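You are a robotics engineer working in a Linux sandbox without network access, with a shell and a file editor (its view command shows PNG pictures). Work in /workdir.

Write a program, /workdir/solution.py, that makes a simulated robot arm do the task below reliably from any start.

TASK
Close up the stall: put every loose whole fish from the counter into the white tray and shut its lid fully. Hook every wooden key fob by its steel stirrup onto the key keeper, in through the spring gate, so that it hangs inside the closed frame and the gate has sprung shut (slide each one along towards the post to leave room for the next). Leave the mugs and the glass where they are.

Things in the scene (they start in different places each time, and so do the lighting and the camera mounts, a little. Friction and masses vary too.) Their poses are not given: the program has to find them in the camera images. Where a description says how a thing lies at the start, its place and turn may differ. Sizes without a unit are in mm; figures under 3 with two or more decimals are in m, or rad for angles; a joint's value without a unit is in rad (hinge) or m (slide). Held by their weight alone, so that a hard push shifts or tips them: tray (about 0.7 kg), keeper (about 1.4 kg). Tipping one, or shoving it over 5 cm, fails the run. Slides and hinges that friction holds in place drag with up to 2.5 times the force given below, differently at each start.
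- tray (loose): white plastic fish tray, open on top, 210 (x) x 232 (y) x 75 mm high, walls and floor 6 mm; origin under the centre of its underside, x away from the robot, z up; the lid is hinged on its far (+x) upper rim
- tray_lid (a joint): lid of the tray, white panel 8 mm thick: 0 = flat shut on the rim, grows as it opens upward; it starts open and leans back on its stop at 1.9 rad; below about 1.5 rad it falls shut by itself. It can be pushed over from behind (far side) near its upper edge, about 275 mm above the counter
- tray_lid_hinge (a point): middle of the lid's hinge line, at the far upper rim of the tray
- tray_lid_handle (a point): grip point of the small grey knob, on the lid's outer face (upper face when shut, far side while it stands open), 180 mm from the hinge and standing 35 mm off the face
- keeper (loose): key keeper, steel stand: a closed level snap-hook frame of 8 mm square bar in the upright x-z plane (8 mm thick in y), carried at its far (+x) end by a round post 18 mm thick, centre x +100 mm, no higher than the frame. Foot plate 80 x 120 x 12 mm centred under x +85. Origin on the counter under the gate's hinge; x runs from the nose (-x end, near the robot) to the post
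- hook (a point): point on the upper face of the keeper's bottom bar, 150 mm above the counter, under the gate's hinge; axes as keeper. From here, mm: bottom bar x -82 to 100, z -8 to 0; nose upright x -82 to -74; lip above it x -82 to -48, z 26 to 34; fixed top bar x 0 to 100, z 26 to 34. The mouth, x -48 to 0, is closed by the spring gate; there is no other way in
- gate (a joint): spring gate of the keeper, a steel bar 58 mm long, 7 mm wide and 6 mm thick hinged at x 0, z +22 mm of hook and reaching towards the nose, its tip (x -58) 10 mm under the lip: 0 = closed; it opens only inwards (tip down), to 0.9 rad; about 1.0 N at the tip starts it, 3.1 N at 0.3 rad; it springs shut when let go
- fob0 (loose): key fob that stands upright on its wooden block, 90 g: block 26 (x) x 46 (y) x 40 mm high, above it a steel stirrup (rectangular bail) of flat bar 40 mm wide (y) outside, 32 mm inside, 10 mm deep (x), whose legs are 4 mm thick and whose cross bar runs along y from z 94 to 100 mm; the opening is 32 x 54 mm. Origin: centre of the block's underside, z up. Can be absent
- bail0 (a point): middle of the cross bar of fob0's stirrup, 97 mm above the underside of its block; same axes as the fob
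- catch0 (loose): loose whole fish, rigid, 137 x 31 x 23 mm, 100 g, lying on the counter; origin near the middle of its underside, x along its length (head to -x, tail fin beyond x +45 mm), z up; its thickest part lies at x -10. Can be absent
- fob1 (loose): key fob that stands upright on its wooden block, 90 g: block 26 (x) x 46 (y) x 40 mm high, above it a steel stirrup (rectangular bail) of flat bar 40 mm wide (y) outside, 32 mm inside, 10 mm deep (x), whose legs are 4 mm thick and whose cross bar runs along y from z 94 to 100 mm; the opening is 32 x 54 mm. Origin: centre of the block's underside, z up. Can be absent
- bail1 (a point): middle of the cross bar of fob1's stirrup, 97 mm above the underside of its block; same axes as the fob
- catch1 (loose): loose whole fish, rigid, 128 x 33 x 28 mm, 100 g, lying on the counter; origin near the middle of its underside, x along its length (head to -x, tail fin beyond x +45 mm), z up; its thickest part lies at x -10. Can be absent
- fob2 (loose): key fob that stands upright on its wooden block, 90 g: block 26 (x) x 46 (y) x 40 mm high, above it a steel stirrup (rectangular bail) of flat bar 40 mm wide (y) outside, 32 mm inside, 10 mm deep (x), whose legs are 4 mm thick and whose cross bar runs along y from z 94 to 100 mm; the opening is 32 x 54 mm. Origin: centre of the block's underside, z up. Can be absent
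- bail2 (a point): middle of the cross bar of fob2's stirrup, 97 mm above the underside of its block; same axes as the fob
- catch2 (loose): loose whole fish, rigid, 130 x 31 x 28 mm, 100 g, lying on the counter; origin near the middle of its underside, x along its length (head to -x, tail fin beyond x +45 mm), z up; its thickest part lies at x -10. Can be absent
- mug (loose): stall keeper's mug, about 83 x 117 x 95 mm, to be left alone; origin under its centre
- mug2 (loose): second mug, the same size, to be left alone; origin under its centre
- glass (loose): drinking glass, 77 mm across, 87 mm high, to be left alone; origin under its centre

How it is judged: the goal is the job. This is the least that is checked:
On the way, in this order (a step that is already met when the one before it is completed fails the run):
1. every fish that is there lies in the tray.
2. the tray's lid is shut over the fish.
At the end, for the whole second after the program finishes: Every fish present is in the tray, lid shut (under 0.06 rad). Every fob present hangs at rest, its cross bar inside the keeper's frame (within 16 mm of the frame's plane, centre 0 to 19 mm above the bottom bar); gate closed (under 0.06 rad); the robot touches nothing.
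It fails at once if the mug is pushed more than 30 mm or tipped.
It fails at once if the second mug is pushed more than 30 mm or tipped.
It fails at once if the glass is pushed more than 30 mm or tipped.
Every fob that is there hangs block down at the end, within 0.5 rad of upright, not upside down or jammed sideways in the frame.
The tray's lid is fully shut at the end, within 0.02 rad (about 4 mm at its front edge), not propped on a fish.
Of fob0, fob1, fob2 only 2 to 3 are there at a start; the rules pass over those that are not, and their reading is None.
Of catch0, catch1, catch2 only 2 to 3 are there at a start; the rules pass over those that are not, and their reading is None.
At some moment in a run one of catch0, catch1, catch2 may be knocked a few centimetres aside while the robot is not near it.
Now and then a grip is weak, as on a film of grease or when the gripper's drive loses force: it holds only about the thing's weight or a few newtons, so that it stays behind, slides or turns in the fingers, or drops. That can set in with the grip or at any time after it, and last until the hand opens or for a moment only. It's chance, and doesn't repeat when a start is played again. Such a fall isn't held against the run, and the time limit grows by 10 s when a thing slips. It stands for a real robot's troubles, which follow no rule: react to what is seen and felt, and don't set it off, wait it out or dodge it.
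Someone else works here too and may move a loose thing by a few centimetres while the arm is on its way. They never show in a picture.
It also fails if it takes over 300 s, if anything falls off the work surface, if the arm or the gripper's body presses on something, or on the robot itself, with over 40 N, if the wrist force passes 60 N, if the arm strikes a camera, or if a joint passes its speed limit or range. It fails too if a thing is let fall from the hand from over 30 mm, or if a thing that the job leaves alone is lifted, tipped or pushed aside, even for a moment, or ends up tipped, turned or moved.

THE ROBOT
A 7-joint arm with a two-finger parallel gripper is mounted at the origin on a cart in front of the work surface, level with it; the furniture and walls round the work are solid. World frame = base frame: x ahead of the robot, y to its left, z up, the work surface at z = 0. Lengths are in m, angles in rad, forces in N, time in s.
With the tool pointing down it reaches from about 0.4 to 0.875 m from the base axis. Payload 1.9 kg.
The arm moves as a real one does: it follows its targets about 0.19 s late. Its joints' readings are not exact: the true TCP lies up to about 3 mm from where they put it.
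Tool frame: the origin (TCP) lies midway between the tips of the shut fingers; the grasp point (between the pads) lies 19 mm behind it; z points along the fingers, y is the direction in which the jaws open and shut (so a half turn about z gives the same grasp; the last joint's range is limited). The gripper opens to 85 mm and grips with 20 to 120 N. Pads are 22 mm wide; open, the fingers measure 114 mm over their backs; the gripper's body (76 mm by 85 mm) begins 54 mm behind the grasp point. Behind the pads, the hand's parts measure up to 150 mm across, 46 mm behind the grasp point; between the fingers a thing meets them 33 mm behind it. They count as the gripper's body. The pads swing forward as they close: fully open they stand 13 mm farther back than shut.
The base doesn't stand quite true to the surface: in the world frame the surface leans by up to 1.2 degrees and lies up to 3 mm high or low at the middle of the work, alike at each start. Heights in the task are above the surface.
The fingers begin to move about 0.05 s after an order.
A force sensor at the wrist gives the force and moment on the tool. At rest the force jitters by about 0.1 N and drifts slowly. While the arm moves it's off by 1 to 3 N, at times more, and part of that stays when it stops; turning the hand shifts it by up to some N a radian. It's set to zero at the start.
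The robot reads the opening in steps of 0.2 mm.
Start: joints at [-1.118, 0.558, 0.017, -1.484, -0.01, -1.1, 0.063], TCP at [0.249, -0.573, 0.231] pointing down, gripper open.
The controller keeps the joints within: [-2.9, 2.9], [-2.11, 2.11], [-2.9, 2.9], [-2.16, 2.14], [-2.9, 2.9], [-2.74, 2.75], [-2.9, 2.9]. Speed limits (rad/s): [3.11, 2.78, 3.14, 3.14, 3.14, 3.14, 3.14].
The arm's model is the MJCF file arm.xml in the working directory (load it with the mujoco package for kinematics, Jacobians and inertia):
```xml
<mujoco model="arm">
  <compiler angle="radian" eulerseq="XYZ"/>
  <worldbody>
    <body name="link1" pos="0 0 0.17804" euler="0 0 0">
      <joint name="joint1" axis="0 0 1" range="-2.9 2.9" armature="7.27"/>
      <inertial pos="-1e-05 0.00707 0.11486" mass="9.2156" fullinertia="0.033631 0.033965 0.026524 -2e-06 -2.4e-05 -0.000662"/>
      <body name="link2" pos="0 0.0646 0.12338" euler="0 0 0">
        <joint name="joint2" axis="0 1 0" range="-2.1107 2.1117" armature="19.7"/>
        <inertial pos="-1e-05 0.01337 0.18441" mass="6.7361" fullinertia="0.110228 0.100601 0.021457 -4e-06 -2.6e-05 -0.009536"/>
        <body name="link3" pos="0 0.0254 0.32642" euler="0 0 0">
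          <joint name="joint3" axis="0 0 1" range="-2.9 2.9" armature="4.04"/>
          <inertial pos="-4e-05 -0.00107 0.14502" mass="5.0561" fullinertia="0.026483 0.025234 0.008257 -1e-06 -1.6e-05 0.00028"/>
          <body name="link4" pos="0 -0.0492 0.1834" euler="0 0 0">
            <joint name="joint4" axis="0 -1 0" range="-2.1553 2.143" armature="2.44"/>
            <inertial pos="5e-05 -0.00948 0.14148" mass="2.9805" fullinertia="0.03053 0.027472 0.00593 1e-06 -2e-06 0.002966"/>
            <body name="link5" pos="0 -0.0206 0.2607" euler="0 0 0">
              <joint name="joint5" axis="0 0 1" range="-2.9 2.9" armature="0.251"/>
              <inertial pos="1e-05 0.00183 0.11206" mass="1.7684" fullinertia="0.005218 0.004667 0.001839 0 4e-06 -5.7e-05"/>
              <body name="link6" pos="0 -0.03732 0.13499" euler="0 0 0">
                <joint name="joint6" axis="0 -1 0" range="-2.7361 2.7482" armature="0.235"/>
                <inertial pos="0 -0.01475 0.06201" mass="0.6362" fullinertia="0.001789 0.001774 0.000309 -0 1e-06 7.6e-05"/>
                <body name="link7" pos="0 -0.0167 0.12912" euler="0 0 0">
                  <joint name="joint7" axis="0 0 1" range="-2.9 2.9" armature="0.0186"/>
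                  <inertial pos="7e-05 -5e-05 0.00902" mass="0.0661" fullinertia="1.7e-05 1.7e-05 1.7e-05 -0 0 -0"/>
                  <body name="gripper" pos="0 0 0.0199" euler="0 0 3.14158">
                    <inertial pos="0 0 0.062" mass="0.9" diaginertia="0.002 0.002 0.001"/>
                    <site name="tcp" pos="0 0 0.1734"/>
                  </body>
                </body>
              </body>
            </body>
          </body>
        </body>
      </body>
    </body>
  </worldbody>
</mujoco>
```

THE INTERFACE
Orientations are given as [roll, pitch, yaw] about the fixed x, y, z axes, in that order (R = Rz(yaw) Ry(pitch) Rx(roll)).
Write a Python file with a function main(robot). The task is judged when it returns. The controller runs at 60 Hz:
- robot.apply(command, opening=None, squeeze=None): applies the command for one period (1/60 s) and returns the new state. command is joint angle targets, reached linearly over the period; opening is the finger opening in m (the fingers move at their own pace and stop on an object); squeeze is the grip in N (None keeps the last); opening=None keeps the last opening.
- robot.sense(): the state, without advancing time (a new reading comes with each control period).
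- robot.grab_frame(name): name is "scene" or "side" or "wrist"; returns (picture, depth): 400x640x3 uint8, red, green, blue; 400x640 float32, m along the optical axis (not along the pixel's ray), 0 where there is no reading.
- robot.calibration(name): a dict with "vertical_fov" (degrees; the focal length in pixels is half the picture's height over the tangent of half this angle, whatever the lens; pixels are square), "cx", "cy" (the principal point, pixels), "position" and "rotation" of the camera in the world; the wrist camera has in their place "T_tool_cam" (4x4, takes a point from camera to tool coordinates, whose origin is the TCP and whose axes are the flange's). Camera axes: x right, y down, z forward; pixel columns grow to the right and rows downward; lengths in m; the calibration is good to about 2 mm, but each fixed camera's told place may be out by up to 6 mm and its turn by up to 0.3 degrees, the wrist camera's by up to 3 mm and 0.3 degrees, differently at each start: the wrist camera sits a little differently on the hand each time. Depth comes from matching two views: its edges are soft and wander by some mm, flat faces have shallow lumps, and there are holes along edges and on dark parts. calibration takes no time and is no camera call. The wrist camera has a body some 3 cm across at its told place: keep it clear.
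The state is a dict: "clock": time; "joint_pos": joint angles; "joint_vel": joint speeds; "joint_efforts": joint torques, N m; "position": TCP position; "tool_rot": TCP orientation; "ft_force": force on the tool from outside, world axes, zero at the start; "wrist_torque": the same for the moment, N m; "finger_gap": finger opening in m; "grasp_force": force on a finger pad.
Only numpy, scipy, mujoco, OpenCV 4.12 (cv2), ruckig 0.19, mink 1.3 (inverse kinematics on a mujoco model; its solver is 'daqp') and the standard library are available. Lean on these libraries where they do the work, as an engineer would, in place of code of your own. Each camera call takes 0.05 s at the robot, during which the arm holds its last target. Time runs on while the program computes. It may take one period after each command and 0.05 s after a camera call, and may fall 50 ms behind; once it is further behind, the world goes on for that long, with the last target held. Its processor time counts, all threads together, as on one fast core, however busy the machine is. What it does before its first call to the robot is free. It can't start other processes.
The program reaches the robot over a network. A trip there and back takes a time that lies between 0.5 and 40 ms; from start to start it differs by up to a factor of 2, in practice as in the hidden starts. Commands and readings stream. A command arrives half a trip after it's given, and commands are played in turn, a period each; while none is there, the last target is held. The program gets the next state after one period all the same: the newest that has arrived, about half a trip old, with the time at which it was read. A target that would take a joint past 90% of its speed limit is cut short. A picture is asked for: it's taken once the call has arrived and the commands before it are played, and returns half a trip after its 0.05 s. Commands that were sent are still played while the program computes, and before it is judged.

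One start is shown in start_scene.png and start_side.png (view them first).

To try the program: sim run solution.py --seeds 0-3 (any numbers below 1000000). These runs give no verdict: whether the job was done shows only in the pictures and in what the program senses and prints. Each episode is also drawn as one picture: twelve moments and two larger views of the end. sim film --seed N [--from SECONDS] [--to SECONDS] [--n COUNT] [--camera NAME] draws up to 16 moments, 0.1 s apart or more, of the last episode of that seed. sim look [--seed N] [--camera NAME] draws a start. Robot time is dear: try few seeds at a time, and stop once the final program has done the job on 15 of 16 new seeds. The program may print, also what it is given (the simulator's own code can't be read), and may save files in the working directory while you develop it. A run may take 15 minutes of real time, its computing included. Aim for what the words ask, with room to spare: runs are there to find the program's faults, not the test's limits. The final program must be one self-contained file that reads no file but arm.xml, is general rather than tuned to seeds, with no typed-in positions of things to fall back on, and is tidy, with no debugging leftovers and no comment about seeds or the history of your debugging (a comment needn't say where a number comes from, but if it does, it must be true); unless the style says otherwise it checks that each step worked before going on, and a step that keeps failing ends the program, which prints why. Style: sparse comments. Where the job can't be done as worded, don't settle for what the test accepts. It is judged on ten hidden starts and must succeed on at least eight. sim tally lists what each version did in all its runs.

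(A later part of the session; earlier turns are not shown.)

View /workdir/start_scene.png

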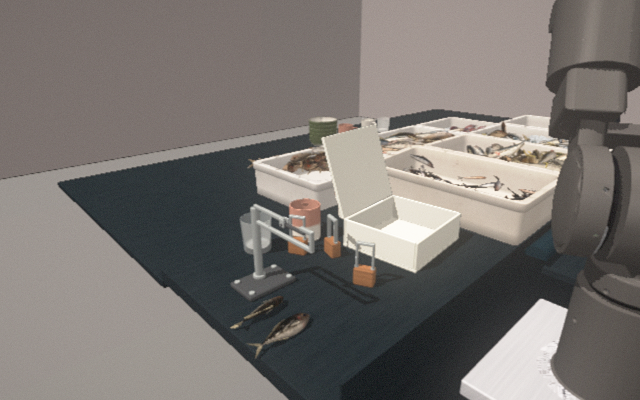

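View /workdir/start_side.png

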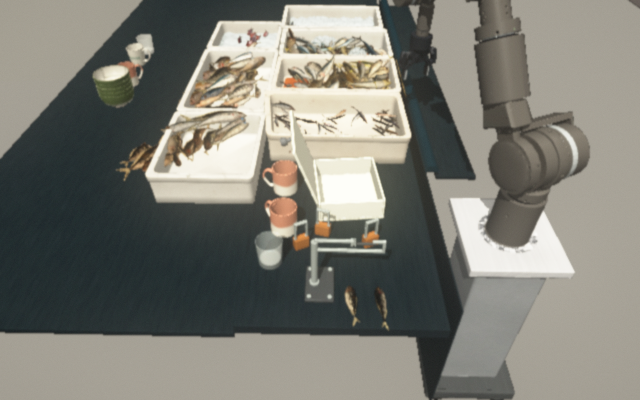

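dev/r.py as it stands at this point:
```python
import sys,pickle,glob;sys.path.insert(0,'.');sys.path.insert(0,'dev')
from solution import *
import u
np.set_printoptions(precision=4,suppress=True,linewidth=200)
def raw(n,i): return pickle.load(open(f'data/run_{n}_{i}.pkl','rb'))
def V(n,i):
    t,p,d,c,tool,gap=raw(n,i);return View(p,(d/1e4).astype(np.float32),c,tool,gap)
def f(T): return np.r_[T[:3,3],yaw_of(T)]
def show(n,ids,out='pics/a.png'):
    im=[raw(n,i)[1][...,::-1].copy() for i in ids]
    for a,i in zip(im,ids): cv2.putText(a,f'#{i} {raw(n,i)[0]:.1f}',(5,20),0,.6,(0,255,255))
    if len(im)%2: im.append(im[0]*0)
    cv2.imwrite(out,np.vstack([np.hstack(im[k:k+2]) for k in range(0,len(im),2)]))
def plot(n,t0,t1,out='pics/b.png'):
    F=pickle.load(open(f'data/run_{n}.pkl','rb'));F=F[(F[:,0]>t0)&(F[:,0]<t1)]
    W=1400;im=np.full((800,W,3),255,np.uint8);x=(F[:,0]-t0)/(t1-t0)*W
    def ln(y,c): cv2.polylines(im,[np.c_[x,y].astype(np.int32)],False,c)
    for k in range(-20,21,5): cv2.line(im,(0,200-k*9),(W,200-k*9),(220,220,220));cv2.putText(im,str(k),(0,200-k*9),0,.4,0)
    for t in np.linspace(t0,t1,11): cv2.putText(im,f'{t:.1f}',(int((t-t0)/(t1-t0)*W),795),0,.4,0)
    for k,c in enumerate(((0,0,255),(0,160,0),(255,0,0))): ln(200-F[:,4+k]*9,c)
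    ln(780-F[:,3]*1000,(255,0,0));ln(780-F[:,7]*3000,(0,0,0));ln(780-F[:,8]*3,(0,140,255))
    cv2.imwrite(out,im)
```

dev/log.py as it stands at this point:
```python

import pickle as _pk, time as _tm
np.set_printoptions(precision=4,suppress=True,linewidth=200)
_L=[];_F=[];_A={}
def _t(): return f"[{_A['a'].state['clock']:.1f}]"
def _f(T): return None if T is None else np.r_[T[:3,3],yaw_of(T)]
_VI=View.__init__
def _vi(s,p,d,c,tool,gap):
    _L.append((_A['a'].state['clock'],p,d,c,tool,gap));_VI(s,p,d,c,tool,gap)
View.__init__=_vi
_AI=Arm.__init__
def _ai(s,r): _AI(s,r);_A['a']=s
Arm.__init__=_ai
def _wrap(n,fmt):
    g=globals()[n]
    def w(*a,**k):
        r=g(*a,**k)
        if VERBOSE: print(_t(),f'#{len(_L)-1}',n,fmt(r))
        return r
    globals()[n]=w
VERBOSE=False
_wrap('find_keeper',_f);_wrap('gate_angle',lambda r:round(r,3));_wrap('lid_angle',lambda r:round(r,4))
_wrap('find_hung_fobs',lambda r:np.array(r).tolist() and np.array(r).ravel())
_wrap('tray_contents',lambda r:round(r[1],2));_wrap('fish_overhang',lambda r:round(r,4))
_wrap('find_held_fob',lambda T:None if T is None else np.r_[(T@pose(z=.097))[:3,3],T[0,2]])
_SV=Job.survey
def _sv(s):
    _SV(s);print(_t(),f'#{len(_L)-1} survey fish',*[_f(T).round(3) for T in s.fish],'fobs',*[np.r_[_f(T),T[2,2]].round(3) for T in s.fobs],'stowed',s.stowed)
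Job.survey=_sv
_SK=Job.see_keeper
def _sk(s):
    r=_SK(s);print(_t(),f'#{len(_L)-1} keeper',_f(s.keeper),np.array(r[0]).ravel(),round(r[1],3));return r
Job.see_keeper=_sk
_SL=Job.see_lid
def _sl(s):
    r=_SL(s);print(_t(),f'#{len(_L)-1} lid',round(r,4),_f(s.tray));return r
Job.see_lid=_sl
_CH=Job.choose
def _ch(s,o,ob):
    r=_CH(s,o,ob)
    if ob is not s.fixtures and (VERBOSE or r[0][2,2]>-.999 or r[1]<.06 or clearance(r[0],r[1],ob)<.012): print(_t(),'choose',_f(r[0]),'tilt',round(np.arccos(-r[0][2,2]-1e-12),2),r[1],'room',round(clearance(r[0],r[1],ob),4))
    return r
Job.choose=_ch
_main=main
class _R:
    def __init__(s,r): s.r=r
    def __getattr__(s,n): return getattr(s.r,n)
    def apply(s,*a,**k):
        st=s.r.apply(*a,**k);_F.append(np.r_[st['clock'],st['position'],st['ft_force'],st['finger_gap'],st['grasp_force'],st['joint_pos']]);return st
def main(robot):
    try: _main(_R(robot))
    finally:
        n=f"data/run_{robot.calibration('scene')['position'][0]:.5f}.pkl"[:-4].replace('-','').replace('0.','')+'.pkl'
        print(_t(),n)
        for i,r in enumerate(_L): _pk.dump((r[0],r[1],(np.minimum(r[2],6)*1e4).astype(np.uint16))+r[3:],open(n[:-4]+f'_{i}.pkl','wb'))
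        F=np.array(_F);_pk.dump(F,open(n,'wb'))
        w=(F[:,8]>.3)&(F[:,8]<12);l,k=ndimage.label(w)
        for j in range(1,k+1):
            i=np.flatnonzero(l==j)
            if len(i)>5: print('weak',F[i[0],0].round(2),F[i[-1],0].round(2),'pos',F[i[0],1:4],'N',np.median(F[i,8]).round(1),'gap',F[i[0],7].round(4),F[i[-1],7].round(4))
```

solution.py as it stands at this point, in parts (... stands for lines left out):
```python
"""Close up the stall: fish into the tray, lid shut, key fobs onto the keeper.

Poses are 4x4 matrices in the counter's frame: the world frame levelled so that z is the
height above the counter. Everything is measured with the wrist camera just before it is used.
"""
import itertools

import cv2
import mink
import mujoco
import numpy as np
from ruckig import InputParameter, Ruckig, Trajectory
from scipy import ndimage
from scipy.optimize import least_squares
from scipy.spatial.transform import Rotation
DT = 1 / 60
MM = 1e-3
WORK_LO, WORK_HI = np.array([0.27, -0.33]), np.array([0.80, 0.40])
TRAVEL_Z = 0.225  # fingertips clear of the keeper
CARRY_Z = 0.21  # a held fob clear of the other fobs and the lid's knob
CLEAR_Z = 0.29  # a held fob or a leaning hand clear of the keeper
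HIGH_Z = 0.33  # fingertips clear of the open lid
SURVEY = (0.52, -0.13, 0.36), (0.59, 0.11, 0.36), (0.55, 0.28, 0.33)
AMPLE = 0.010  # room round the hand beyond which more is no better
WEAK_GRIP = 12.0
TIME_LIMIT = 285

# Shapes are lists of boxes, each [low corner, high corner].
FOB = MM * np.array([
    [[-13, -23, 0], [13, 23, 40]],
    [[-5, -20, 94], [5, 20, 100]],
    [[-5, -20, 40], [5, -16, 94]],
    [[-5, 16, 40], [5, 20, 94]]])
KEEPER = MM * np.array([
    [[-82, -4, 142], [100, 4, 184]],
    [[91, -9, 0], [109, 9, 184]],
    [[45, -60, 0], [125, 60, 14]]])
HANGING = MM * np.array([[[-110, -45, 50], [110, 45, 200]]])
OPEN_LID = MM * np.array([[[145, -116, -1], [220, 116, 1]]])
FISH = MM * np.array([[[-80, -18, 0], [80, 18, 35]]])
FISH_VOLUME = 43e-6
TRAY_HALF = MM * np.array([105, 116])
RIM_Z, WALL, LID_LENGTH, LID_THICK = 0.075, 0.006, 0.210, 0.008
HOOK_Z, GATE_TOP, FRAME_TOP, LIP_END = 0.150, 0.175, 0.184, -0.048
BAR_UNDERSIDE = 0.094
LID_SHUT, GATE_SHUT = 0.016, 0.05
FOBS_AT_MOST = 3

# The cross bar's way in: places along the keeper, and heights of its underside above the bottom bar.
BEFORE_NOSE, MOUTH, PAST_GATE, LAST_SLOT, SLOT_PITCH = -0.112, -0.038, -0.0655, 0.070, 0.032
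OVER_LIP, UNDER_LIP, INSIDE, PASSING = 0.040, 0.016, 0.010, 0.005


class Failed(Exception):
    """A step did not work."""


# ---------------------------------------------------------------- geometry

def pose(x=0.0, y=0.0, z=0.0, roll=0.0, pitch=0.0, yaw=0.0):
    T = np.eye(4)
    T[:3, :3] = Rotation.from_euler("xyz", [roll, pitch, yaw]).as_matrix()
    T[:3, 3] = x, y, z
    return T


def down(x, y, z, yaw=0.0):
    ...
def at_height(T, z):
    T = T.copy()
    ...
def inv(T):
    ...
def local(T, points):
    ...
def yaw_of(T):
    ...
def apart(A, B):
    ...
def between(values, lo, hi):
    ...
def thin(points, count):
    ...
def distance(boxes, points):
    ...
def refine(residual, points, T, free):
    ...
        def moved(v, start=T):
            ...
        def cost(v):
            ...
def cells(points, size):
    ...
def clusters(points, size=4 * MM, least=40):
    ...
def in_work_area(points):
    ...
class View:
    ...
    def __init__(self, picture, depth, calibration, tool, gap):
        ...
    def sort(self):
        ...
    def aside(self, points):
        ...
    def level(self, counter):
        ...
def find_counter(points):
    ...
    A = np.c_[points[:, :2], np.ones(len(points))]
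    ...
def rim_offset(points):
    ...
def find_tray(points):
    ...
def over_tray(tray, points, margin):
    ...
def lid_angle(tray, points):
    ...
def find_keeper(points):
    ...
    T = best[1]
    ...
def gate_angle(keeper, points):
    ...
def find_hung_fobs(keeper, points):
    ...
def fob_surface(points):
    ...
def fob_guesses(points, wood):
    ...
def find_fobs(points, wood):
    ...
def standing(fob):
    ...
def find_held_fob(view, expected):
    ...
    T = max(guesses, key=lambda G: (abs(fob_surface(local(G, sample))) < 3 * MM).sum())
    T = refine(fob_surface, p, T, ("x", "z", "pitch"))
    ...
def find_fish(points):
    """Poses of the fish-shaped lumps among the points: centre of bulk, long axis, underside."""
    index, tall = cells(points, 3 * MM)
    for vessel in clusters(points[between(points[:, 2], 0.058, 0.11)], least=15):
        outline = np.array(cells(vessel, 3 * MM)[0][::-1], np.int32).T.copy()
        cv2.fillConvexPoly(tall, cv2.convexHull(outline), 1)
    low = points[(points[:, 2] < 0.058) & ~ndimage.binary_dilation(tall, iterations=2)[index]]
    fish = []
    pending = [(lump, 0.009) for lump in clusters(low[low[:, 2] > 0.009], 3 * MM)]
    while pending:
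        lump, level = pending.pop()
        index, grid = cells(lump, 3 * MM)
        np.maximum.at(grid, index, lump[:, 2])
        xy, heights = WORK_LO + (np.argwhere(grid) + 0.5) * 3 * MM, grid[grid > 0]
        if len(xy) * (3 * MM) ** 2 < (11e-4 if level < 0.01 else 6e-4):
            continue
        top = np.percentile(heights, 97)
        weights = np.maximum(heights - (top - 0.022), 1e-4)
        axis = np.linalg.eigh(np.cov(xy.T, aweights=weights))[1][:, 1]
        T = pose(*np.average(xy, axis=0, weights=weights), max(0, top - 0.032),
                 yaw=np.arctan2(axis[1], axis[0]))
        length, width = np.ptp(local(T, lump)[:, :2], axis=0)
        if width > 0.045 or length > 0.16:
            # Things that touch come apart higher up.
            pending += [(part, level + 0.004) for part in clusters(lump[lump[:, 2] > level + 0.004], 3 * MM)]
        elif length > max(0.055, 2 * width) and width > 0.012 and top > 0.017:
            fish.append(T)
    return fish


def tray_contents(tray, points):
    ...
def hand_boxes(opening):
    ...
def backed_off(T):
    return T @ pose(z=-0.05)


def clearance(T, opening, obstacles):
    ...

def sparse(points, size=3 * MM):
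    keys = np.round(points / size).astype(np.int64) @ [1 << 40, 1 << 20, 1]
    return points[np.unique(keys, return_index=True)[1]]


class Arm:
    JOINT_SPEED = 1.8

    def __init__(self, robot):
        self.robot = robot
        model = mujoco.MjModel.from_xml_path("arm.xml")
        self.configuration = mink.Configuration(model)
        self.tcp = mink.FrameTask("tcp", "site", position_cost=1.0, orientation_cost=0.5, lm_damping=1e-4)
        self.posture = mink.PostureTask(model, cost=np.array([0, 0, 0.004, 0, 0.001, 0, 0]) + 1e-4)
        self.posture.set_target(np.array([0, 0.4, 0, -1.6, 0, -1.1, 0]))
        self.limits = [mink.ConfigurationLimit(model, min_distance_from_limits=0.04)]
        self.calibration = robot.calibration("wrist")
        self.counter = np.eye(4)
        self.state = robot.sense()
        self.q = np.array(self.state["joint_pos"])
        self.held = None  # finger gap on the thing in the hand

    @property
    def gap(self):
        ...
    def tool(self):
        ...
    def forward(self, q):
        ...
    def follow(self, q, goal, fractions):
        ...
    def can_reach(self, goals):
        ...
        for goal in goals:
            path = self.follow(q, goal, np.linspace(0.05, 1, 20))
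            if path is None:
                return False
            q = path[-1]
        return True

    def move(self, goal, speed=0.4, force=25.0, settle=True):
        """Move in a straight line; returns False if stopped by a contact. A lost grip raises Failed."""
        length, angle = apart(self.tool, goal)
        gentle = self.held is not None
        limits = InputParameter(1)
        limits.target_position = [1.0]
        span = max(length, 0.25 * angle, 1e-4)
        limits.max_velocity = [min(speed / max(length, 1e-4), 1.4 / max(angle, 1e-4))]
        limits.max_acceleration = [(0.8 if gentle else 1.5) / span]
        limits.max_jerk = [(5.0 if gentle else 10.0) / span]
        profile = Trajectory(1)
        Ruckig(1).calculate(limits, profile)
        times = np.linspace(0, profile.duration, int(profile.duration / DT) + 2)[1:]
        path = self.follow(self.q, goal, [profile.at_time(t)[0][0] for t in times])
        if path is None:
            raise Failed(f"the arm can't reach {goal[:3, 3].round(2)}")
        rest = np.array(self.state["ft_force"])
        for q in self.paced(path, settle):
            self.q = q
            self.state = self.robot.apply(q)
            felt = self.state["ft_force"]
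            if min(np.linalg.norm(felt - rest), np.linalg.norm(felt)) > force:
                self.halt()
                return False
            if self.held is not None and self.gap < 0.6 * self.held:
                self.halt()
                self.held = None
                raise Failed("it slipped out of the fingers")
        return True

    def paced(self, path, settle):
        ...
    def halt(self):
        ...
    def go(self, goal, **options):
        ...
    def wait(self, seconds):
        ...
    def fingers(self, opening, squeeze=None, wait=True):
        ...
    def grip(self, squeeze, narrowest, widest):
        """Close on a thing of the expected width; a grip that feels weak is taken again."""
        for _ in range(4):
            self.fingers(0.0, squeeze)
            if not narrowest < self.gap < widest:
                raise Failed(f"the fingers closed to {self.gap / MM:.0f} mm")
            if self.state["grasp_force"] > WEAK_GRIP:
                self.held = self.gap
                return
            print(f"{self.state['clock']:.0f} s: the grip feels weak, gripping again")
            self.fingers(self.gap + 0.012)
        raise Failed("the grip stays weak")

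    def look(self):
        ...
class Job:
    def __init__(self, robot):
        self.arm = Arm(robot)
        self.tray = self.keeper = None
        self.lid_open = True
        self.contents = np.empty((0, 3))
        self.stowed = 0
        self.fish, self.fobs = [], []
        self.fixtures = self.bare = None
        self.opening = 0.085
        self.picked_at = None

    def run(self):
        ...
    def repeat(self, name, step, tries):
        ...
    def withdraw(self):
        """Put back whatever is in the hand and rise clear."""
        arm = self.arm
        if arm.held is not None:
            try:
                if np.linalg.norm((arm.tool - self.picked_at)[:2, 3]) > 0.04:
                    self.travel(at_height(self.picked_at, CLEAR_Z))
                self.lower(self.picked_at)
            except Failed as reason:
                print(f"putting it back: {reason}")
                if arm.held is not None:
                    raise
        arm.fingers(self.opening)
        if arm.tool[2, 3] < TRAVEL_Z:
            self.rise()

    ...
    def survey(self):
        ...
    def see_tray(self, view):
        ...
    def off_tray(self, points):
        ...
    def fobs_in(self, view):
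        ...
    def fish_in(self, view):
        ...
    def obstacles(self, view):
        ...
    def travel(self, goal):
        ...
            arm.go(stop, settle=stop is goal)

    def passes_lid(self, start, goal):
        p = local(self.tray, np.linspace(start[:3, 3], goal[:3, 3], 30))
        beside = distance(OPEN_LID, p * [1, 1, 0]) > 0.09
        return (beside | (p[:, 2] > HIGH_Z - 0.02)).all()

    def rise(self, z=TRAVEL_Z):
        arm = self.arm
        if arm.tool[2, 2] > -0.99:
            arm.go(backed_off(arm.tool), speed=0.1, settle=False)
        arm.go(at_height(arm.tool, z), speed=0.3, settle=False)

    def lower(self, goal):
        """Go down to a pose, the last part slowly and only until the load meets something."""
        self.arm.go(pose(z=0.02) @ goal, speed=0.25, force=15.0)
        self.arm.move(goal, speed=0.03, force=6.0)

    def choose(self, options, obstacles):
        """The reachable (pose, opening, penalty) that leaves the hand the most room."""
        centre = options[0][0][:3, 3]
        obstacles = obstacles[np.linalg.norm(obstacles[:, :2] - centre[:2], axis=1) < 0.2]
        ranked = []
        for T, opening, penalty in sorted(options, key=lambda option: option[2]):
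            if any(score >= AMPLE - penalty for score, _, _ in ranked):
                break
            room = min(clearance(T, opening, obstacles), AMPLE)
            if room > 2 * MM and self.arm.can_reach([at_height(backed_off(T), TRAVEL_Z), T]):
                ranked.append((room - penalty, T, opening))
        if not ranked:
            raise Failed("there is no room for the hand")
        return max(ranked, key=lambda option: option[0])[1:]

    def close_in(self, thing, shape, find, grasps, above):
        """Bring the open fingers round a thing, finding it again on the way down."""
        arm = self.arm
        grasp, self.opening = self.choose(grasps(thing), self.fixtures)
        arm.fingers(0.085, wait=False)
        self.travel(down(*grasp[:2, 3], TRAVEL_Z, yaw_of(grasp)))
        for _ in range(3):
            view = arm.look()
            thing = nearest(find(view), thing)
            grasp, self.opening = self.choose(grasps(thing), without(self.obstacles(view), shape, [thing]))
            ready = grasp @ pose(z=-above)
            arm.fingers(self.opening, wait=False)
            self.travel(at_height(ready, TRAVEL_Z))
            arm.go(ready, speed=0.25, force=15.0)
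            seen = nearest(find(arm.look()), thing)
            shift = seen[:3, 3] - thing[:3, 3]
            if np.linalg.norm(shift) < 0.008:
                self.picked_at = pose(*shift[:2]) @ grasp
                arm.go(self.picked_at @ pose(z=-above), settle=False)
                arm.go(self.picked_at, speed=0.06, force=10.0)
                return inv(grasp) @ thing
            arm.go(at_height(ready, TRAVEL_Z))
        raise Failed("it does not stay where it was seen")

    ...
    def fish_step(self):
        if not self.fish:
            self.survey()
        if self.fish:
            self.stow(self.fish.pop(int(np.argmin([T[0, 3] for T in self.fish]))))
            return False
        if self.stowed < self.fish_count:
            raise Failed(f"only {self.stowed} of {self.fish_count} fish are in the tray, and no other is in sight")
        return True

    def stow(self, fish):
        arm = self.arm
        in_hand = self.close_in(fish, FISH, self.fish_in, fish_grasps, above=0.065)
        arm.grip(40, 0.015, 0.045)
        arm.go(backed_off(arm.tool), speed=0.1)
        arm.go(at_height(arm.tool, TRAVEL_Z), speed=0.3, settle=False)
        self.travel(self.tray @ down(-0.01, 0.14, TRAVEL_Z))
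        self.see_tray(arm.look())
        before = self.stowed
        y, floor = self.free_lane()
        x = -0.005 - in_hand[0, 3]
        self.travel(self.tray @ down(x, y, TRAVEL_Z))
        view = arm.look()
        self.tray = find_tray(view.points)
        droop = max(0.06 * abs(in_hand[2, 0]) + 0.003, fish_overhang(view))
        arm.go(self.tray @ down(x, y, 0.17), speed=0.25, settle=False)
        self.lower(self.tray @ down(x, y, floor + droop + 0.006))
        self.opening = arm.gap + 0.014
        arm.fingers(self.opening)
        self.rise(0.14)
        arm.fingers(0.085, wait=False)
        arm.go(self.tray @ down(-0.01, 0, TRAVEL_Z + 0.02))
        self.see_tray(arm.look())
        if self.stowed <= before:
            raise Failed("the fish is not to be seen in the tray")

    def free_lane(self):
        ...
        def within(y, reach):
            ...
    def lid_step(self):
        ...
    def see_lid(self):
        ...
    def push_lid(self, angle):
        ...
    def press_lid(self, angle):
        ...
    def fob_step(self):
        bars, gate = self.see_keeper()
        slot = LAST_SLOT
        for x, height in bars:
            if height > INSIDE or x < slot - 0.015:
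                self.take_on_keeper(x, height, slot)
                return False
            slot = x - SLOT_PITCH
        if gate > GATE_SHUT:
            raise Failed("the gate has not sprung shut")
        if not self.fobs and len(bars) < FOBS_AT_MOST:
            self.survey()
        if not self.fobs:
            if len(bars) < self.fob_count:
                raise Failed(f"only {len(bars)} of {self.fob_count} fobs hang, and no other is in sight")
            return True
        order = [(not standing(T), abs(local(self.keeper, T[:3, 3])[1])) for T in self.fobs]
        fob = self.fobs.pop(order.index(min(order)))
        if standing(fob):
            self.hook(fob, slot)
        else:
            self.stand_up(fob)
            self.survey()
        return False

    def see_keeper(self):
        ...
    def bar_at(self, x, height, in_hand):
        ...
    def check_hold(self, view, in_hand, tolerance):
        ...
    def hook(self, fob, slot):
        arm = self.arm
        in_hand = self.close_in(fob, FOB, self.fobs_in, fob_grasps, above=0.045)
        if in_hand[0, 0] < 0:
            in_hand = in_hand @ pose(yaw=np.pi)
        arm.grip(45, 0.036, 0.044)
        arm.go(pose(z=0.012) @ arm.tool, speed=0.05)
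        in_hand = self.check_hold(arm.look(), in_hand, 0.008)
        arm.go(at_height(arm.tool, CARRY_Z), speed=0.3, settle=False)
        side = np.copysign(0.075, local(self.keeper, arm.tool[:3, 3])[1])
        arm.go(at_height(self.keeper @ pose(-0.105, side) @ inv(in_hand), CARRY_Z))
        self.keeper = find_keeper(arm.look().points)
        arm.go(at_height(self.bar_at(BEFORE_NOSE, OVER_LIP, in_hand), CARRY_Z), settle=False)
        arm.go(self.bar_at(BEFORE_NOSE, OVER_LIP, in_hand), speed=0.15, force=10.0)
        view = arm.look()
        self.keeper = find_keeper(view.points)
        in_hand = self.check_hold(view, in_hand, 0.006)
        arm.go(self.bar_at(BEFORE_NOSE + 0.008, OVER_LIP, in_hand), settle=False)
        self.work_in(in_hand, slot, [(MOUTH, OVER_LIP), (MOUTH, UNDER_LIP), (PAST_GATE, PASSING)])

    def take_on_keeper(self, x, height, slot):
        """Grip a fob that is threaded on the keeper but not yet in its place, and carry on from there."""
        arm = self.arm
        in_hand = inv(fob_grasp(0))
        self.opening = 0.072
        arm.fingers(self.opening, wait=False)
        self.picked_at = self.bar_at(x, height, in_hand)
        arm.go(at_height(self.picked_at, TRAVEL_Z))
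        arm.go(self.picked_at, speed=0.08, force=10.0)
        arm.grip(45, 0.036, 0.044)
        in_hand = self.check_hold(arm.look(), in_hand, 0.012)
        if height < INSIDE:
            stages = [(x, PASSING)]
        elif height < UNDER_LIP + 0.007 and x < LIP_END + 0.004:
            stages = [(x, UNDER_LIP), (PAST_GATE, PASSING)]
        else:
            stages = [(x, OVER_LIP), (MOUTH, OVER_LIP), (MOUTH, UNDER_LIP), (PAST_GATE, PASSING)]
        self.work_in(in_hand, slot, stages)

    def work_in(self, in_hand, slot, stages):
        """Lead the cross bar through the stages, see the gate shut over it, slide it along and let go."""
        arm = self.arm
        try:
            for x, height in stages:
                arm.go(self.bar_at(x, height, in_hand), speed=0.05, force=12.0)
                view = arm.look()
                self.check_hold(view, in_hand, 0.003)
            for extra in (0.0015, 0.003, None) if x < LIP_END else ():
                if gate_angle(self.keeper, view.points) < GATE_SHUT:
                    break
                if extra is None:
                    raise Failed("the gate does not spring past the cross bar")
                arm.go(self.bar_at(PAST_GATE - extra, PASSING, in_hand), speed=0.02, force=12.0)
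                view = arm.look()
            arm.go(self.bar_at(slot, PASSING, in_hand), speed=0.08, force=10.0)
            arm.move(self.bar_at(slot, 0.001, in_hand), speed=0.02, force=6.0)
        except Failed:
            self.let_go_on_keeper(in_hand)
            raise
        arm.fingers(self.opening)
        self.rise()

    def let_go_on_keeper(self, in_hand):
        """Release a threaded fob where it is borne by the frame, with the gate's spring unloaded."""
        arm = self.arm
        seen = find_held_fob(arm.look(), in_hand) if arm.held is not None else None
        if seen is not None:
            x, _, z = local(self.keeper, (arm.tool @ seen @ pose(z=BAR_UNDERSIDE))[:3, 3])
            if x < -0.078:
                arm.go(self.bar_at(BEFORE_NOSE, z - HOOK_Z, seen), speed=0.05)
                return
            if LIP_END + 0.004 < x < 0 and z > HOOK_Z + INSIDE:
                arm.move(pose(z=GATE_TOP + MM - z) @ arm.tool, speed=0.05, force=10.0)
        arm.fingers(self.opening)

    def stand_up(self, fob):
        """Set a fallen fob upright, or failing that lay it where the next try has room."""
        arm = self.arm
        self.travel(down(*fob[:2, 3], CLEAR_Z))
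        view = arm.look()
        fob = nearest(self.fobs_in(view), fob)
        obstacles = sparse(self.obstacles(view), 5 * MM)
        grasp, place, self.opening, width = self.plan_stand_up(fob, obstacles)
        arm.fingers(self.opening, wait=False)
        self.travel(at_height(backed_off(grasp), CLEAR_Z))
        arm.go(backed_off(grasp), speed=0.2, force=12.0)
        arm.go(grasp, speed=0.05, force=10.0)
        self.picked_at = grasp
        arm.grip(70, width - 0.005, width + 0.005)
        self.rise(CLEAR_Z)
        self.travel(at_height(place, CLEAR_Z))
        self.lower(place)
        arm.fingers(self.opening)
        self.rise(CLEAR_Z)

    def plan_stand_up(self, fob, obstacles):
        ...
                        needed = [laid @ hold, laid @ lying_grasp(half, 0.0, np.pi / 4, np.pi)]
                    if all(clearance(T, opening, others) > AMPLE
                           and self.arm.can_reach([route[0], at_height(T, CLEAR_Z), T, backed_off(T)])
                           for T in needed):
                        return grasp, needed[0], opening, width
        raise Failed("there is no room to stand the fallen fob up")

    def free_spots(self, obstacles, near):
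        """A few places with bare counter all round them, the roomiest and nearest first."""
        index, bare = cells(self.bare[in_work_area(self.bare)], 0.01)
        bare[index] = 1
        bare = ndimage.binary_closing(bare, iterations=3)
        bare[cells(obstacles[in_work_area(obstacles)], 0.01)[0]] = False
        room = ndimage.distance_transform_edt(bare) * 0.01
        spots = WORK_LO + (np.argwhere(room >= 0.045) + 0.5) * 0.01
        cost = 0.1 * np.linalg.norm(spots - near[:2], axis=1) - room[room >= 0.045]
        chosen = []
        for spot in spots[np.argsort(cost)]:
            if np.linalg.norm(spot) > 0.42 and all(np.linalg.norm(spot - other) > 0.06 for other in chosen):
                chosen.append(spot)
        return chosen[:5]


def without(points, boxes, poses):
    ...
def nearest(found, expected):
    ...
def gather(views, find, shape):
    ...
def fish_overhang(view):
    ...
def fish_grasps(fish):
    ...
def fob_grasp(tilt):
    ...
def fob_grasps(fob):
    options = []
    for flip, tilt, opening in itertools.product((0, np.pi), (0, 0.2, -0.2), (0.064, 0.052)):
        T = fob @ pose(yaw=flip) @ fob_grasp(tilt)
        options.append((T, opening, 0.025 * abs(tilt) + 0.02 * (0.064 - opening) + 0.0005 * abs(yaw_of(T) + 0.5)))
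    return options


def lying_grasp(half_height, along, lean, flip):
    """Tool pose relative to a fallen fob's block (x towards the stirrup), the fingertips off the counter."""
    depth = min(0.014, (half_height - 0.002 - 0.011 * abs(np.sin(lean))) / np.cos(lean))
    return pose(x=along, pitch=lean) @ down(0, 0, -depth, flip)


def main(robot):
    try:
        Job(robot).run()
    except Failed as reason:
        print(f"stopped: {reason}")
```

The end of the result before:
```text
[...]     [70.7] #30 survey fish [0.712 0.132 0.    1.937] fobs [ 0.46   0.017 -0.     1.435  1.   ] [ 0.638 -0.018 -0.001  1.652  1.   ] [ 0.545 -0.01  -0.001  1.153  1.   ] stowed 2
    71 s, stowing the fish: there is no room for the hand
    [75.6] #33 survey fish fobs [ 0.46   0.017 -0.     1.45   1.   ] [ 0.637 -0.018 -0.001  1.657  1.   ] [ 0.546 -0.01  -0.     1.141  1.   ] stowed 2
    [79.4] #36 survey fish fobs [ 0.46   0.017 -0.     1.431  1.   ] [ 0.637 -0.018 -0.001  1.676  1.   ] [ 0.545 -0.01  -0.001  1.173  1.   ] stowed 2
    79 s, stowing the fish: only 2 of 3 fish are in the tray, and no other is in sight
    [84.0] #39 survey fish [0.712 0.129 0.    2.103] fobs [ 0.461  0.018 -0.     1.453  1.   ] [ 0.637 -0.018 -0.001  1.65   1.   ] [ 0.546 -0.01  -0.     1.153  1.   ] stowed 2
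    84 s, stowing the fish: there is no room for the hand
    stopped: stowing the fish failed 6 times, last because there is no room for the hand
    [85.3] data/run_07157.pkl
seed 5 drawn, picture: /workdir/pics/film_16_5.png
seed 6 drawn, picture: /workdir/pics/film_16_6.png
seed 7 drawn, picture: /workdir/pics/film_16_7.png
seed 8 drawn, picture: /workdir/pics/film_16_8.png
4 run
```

```bash
cd /workdir; python -c "
import sys;sys.path.insert(0,'dev')
from r import *
show('04954',[1,21]);a=cv2.imread('pics/a.png');show('03904',[13,15]);b=cv2.imread('pics/a.png');show('07157',[1,2]);c=cv2.imread('pics/a.png')
rows=[]
for n,i in (('03904',13),('07157',1)):
  v=V(n,i);P=v.all;h=np.clip(P[:,2],0,.06)*3.3
  rows.append(u.top(np.c_[P[:,:2],h][P[:,2]<.06],np.zeros((len(P[P[:,2]<.06]),3),np.uint8),x0=.5,x1=.82,y0=0.,y1=.4,res=.000625)[1])
cv2.imwrite('pics/a.png',np.vstack([a,b,c]));cv2.imwrite('pics/b.png',np.hstack(rows))
"
```

View /workdir/pics/a.png

View /workdir/pics/b.png

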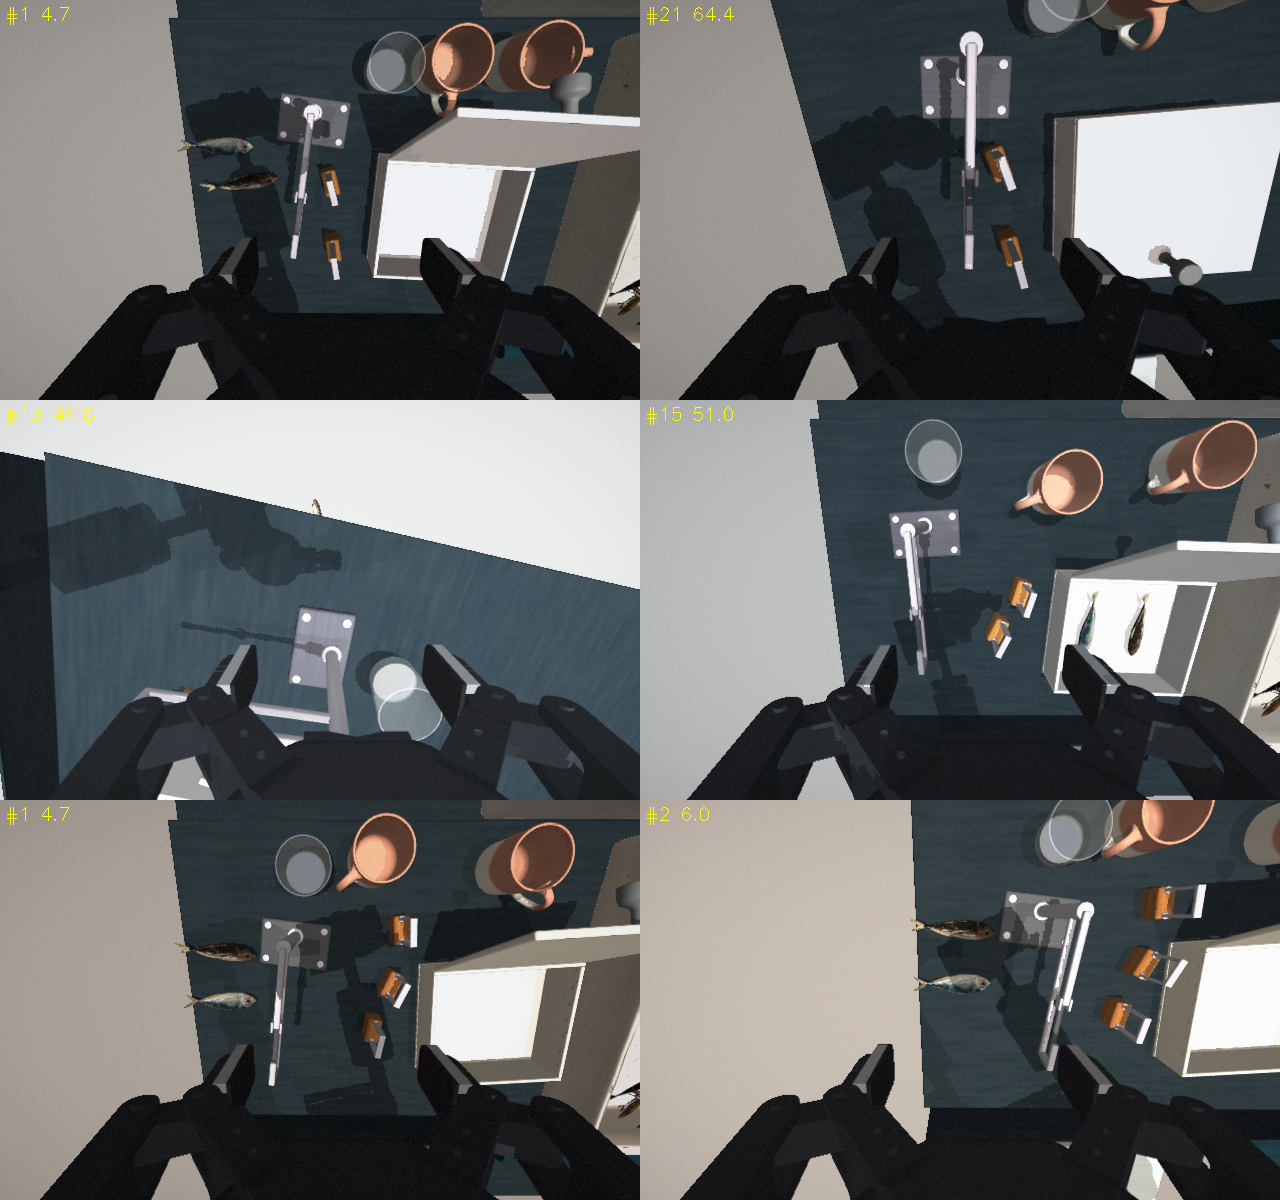

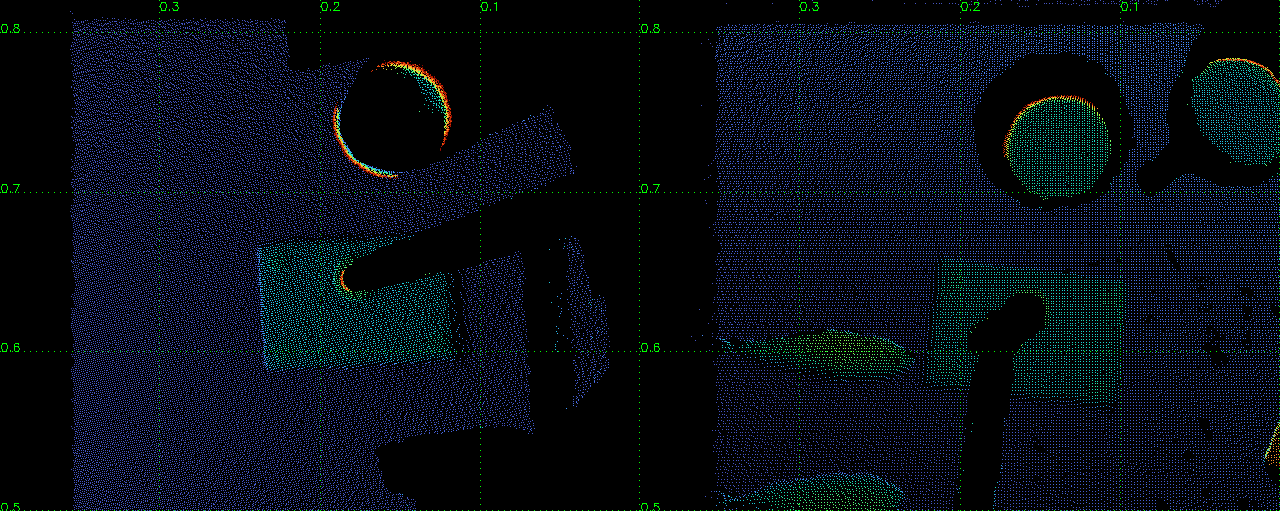

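```bash
cd /workdir; sim film --seed 6 --from 21.4 --to 23 --n 8 --camera side
```

```text
picture: /workdir/pics/part_0_6.png
```

View /workdir/pics/part_0_6.png

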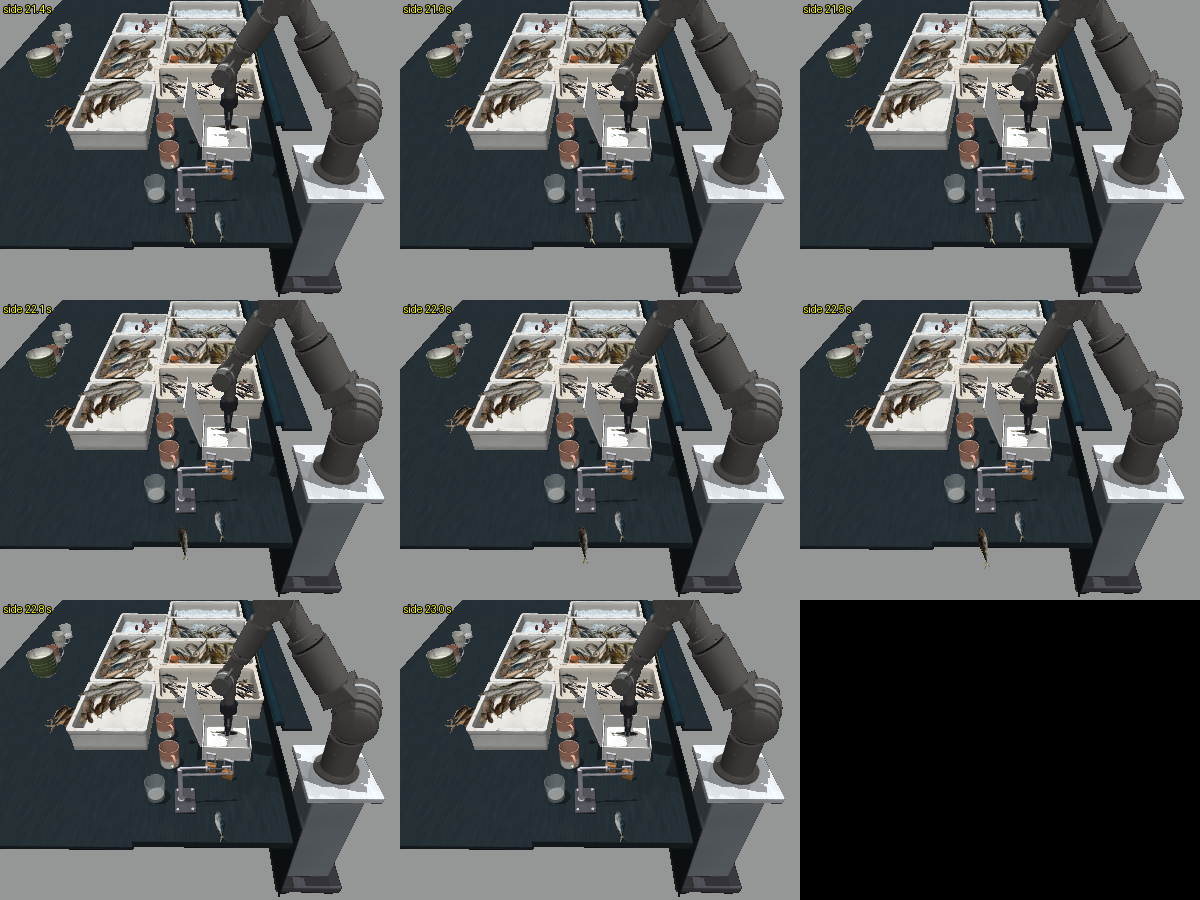

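```bash
cd /workdir; python - <<'E'
s=open('solution.py').read()
def rep(a,b):
    global s
    assert s.count(a)==1,(s.count(a),a);s=s.replace(a,b)
def sub(a,b,new):
    global s
    i=s.index(a);j=s.index(b,i);s=s[:i]+new+s[j:]
rep("FISH_VOLUME = 43e-6","FISH_VOLUME = 46e-6")
rep('''    """A step did not work."""
''','''    """A step did not work."""


class NoRoom(Failed):
    """The hand can't get at a thing."""
''')
rep('raise Failed("there is no room for the hand")','raise NoRoom("there is no room for the hand")')
# fish
rep("0.058, 0.11)], least=15)","0.058, 0.11)], 8 * MM, least=15)")
rep('''        if width > 0.045 or length > 0.16:''','''        off_axis = abs((xy - T[:2, 3]) @ T[:2, 1])
        ridge = np.percentile(heights[off_axis < 4 * MM], 70) if off_axis.min() < 4 * MM else 0
        flank = np.median(heights[off_axis > np.percentile(off_axis, 75)])
        if width > 0.045 or length > 0.16:''')
rep("elif length > max(0.055, 2 * width) and width > 0.012 and top > 0.017:","elif length > max(0.055, 2 * width) and width > 0.012 and ridge > max(0.017, flank + 2 * MM):")
rep("return T @ pose(z=-0.05)","return T @ pose(z=-0.07)")
# arm
rep("JOINT_SPEED = 1.8","JOINT_SPEED = 2.0")
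rep('''        self.held = None  # finger gap on the thing in the hand
''','''        self.held = None  # finger gap on the thing in the hand
        self.trail = []  # poses it has been carried through
''')
sub("    def move(self, goal","        profile = Trajectory",'''    def move(self, goal, speed=0.6, force=25.0, settle=True, firm=False):
        """Move in a straight line; returns False if stopped by a contact.

        Raises Failed if the load is lost or, with firm, if the grip on it goes weak.
        """
        start, loaded = self.tool, self.held is not None
        length, angle = apart(start, goal)
        span = max(length, 0.25 * angle)
        if span < 0.3 * MM:
            return True
        if loaded:
            self.trail.append(start)
        limits = InputParameter(1)
        limits.target_position = [1.0]
        limits.max_velocity = [1 / max(length / speed, angle / 1.7)]
        limits.max_acceleration = [(1.4 if loaded else 2.2) / span]
        limits.max_jerk = [(10.0 if loaded else 18.0) / span]
''')
rep('''            if self.held is not None and self.gap < 0.6 * self.held:
                self.halt()
                self.held = None
                raise Failed("it slipped out of the fingers")
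''','''            if loaded and self.gap < 0.6 * self.held:
                self.held = None
                self.halt()
                raise Failed("it slipped out of the fingers")
            if firm and self.state["grasp_force"] < WEAK_GRIP:
                self.halt()
                raise Failed("the grip went weak")
''')
rep('''                self.held = self.gap
                return''','''                self.held, self.trail = self.gap, []
                return''')
rep('''            self.fingers(0.0, squeeze)
''','''            self.fingers(0.0, squeeze)
            self.wait(0.1)
''')
rep("        self.picked_at = None\n","")
sub('''        if arm.held is not None:
            try:''',"        arm.fingers(self.opening)\n        if arm.tool",'''        if arm.held is not None and arm.trail:
            origin, *trail = arm.trail
            try:
                for stop in trail[::-1]:
                    if stop[2, 3] > origin[2, 3] + 0.03:
                        arm.go(stop, speed=0.4, settle=False)
                self.lower(origin)
            except Failed as reason:
                print(f"putting it back: {reason}")
                if arm.held is not None:
                    raise
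''')
sub("    def rise(self","    def choose",'''    def rise(self, z=TRAVEL_Z, **options):
        arm = self.arm
        if arm.tool[2, 2] > -0.99:
            arm.go(backed_off(arm.tool), speed=0.12, settle=False, **options)
        arm.go(at_height(arm.tool, z), speed=0.4, **{"settle": False, **options})

    def lower(self, goal):
        """Go down to a pose, the last part slowly and only until the load meets something."""
        if self.arm.tool[2, 3] > goal[2, 3] + 0.02:
            self.arm.go(pose(z=0.015) @ goal, speed=0.3, force=15.0, settle=False)
        self.arm.move(goal, speed=0.035, force=6.0)

''')
sub('''            self.travel(at_height(ready, TRAVEL_Z))''','''            arm.go(at_height(ready, TRAVEL_Z))''','''            sideways, turn = apart(arm.tool, at_height(ready, TRAVEL_Z))
            if sideways > 0.006 or turn > 0.08:
                self.travel(at_height(ready, TRAVEL_Z))
            arm.go(ready, speed=0.35, force=15.0)
            seen = nearest(find(arm.look()), thing)
            shift = seen[:3, 3] - thing[:3, 3]
            if np.linalg.norm(shift) < 0.008:
                arm.go(pose(*shift[:2]) @ grasp, speed=0.1, force=10.0)
                return inv(grasp) @ thing
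''')
rep("self.stow(self.fish.pop(int(np.argmin([T[0, 3] for T in self.fish]))))","self.stow(self.fish.pop(int(np.argmax([T[1, 3] for T in self.fish]))))")
sub("        arm.go(backed_off(arm.tool), speed=0.1)\n        arm.go(at_height(arm.tool, TRAVEL_Z), speed=0.3","        if self.stowed <= before",'''        self.rise(firm=True)
        self.travel(self.tray @ down(-0.01, 0.13, TRAVEL_Z))
        view = arm.look()
        self.see_tray(view)
        before = self.stowed
        y, floor = self.free_lane()
        x = -0.005 - in_hand[0, 3]
        droop = max(0.06 * abs(in_hand[2, 0]) + 0.003, fish_overhang(view))
        arm.go(self.tray @ down(x, y, 0.19), settle=False)
        self.lower(self.tray @ down(x, y, floor + droop + 0.006))
        self.opening = arm.gap + 0.014
        arm.fingers(self.opening)
        self.rise(settle=True)
        self.see_tray(arm.look())
''')
rep('''        if standing(fob):
            self.hook(fob, slot)
        else:
            self.stand_up(fob)
            self.survey()
        return False
''','''        if standing(fob):
            with contextlib.suppress(NoRoom):
                self.hook(fob, slot)
                return False
        self.set_out(fob)
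        self.survey()
        return False
''')
rep("import itertools\n","import contextlib\nimport itertools\n")
rep('''        arm.go(pose(z=0.012) @ arm.tool, speed=0.05)
''','''        arm.go(pose(z=0.01) @ arm.tool, speed=0.06, firm=True)
''')
rep("        arm.go(at_height(arm.tool, CARRY_Z), speed=0.3, settle=False)\n","        self.rise(CARRY_Z, firm=True)\n")
rep("in_hand), speed=0.15, force=10.0)","in_hand), speed=0.2, force=10.0)")
rep('''        self.picked_at = self.bar_at(x, height, in_hand)
        arm.go(at_height(self.picked_at, TRAVEL_Z))
        arm.go(self.picked_at, speed=0.08, force=10.0)
        arm.grip(45, 0.036, 0.044)
''','''        grasp = self.bar_at(x, height, in_hand)
        arm.go(at_height(grasp, TRAVEL_Z))
        arm.go(grasp, speed=0.08, force=10.0)
        arm.grip(30, 0.036, 0.044)
''')
rep('''                arm.go(self.bar_at(x, height, in_hand), speed=0.05, force=12.0)
''','''                pressing = height < OVER_LIP
                arm.go(self.bar_at(x, height, in_hand), speed=0.05 if pressing else 0.08, force=12.0, firm=pressing)
''')
rep('''                arm.go(self.bar_at(BEFORE_NOSE, z - HOOK_Z, seen), speed=0.05)
                return''','''                return''')
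sub("    def stand_up(self","    def free_spots",'''    def set_out(self, fob):
        """Move a fob that has fallen over or is hemmed in to a place where it is easier to take."""
        arm = self.arm
        self.travel(down(*fob[:2, 3], CLEAR_Z))
        view = arm.look()
        fob = nearest(self.fobs_in(view), fob)
        grasp, place, width = self.plan_set_out(fob, sparse(self.obstacles(view), 5 * MM))
        self.opening = width + JAW_SLACK
        arm.fingers(self.opening, wait=False)
        self.travel(at_height(backed_off(grasp), CLEAR_Z))
        arm.go(backed_off(grasp), speed=0.25, force=12.0)
        arm.go(grasp, speed=0.06, force=10.0)
        arm.grip(60, width - 0.005, width + 0.005)
        self.rise(CLEAR_Z, firm=True)
        self.travel(at_height(place, CLEAR_Z))
        self.lower(place)
        arm.fingers(self.opening)
        self.rise(CLEAR_Z)

    def plan_set_out(self, fob, obstacles):
        """(grasp, place, width) of the first way of moving the fob for which there is room and reach."""
        def feasible(route, T, opening, points, room):
            return clearance(T, opening, points) > room and self.arm.can_reach(route + [at_height(T, CLEAR_Z), T])

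        others = without(obstacles, FOB, [fob])
        spots = self.free_spots(others, fob[:2, 3])
        for grasp, width, set_down, next_grasp in ways_to_move(fob):
            opening = width + JAW_SLACK
            route = [at_height(backed_off(grasp), CLEAR_Z)]
            if not feasible(route, grasp, opening, obstacles, 4 * MM):
                continue
            for spot, turn in itertools.product(spots, np.radians([0, 45, -45, 90, -90, 135, -135, 180])):
                site = pose(*spot, yaw=yaw_of(grasp) - yaw_of(set_down) + turn)
                if feasible(route, site @ set_down, opening, others, AMPLE) and any(
                        feasible([], site @ next_grasp @ pose(yaw=flip), 0.07, others, AMPLE) for flip in (0, np.pi)):
                    return grasp, site @ set_down, width
        raise Failed("there is no room to get at a fob")

''')
rep("np.linalg.norm(spots - near[:2], axis=1)","np.linalg.norm(spots - near, axis=1)")
rep("WEAK_GRIP = 12.0\n","JAW_SLACK = 0.024\nWEAK_GRIP = 12.0\n")
rep("(0, 0.2, -0.2), (0.064, 0.052)","(0, 0.15, 0.3), (0.064, 0.052)")
rep("0.025 * abs(tilt) + 0.02 * (0.064","0.012 * tilt + 0.02 * (0.064")
rep('''def main(robot):''','''def ways_to_move(fob):
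    """(grasp, width, tool pose on setting down, next grasp), the last two relative to the new place.

    A fallen fob is stood up by gripping it with the hand leaning one way and setting it down leaning
    the other. The last resort is to lay it down again where that can be done.
    """
    if standing(fob):
        for lean, across, side, flip in itertools.product((0, 0.45, 0.7, 0.85), (0, 1), (1, -1), (0, np.pi)):
            turn = pose(yaw=flip + across * np.pi / 2)
            hold = turn @ fob_grasp(side * lean)
            yield fob @ hold, 0.01 if across else 0.04, pose(z=MM) @ hold, fob_grasp(0)
        return
    lying = pose(*(fob @ pose(z=0.02))[:3, 3], yaw=np.arctan2(fob[1, 2], fob[0, 2]))
    flat = abs(fob[2, 0]) > abs(fob[2, 1])
    half = 0.013 if flat else 0.023
    holds = [(0.0, 0.046), (0.052, 0.04)] if flat else [(0.0, 0.026)]
    upright = pose(z=0.021, pitch=-np.pi / 2), pose(yaw=0 if flat else np.pi / 2) @ fob_grasp(0)
    laid = pose(z=half + MM), pose(z=half) @ lying_grasp(half, 0, np.pi / 4, 0)
    for leans, (rest, next_grasp) in (((45, 30, 15), upright), ((0, -20, 20, -40, 40), laid)):
        for lean, (along, width), flip in itertools.product(np.radians(leans), holds, (0, np.pi)):
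            hold = lying_grasp(half, along, lean, flip)
            yield lying @ hold, width, rest @ hold, next_grasp


def main(robot):''')
open('solution.py','w').write(s)
s=open('dev/log.py').read()
s=s.replace("w=(F[:,8]>.3)&(F[:,8]<12)","w=(F[:,8]>.3)&(F[:,8]<12)&(F[:,7]>.005)")
open('dev/log.py','w').write(s)
E
python -c "
import sys;sys.path.insert(0,'dev')
from r import *
import solution as S
class R:
  def calibration(s,n):return None
  def sense(s):return dict(joint_pos=[0,.4,0,-1.6,0,-1.1,0])
for n in ('07157','03904','04954','07032','05643'):
  J=Job(R());J.tray=find_tray(V(n,0).points);J.keeper=find_keeper(J.off_tray(V(n,1).points));o=[]
  for i in range(0,42 if n in('07157','03904') else 15):
    v=V(n,i);J.fobs=J.fobs_in(v);o.append(''.join('F' if T[1,3]>.2 else '!' for T in J.fish_in(v)) or '-')
  print(n,*o)
"
```

```text
Traceback (most recent call last):
  File "<string>", line 11, in <module>
    v=V(n,i);J.fobs=J.fobs_in(v);o.append(''.join('F' if T[1,3]>.2 else '!' for T in J.fish_in(v)) or '-')
  File "/workdir/dev/r.py", line 7, in V
    t,p,d,c,tool,gap=raw(n,i);return View(p,(d/1e4).astype(np.float32),c,tool,gap)
                     ~~~^^^^^
  File "/workdir/dev/r.py", line 5, in raw
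    def raw(n,i): return pickle.load(open(f'data/run_{n}_{i}.pkl','rb'))
                                     ~~~~^^^^^^^^^^^^^^^^^^^^^^^^^^^^^^
FileNotFoundError: [Errno 2] No such file or directory: 'data/run_07157_40.pkl'
```

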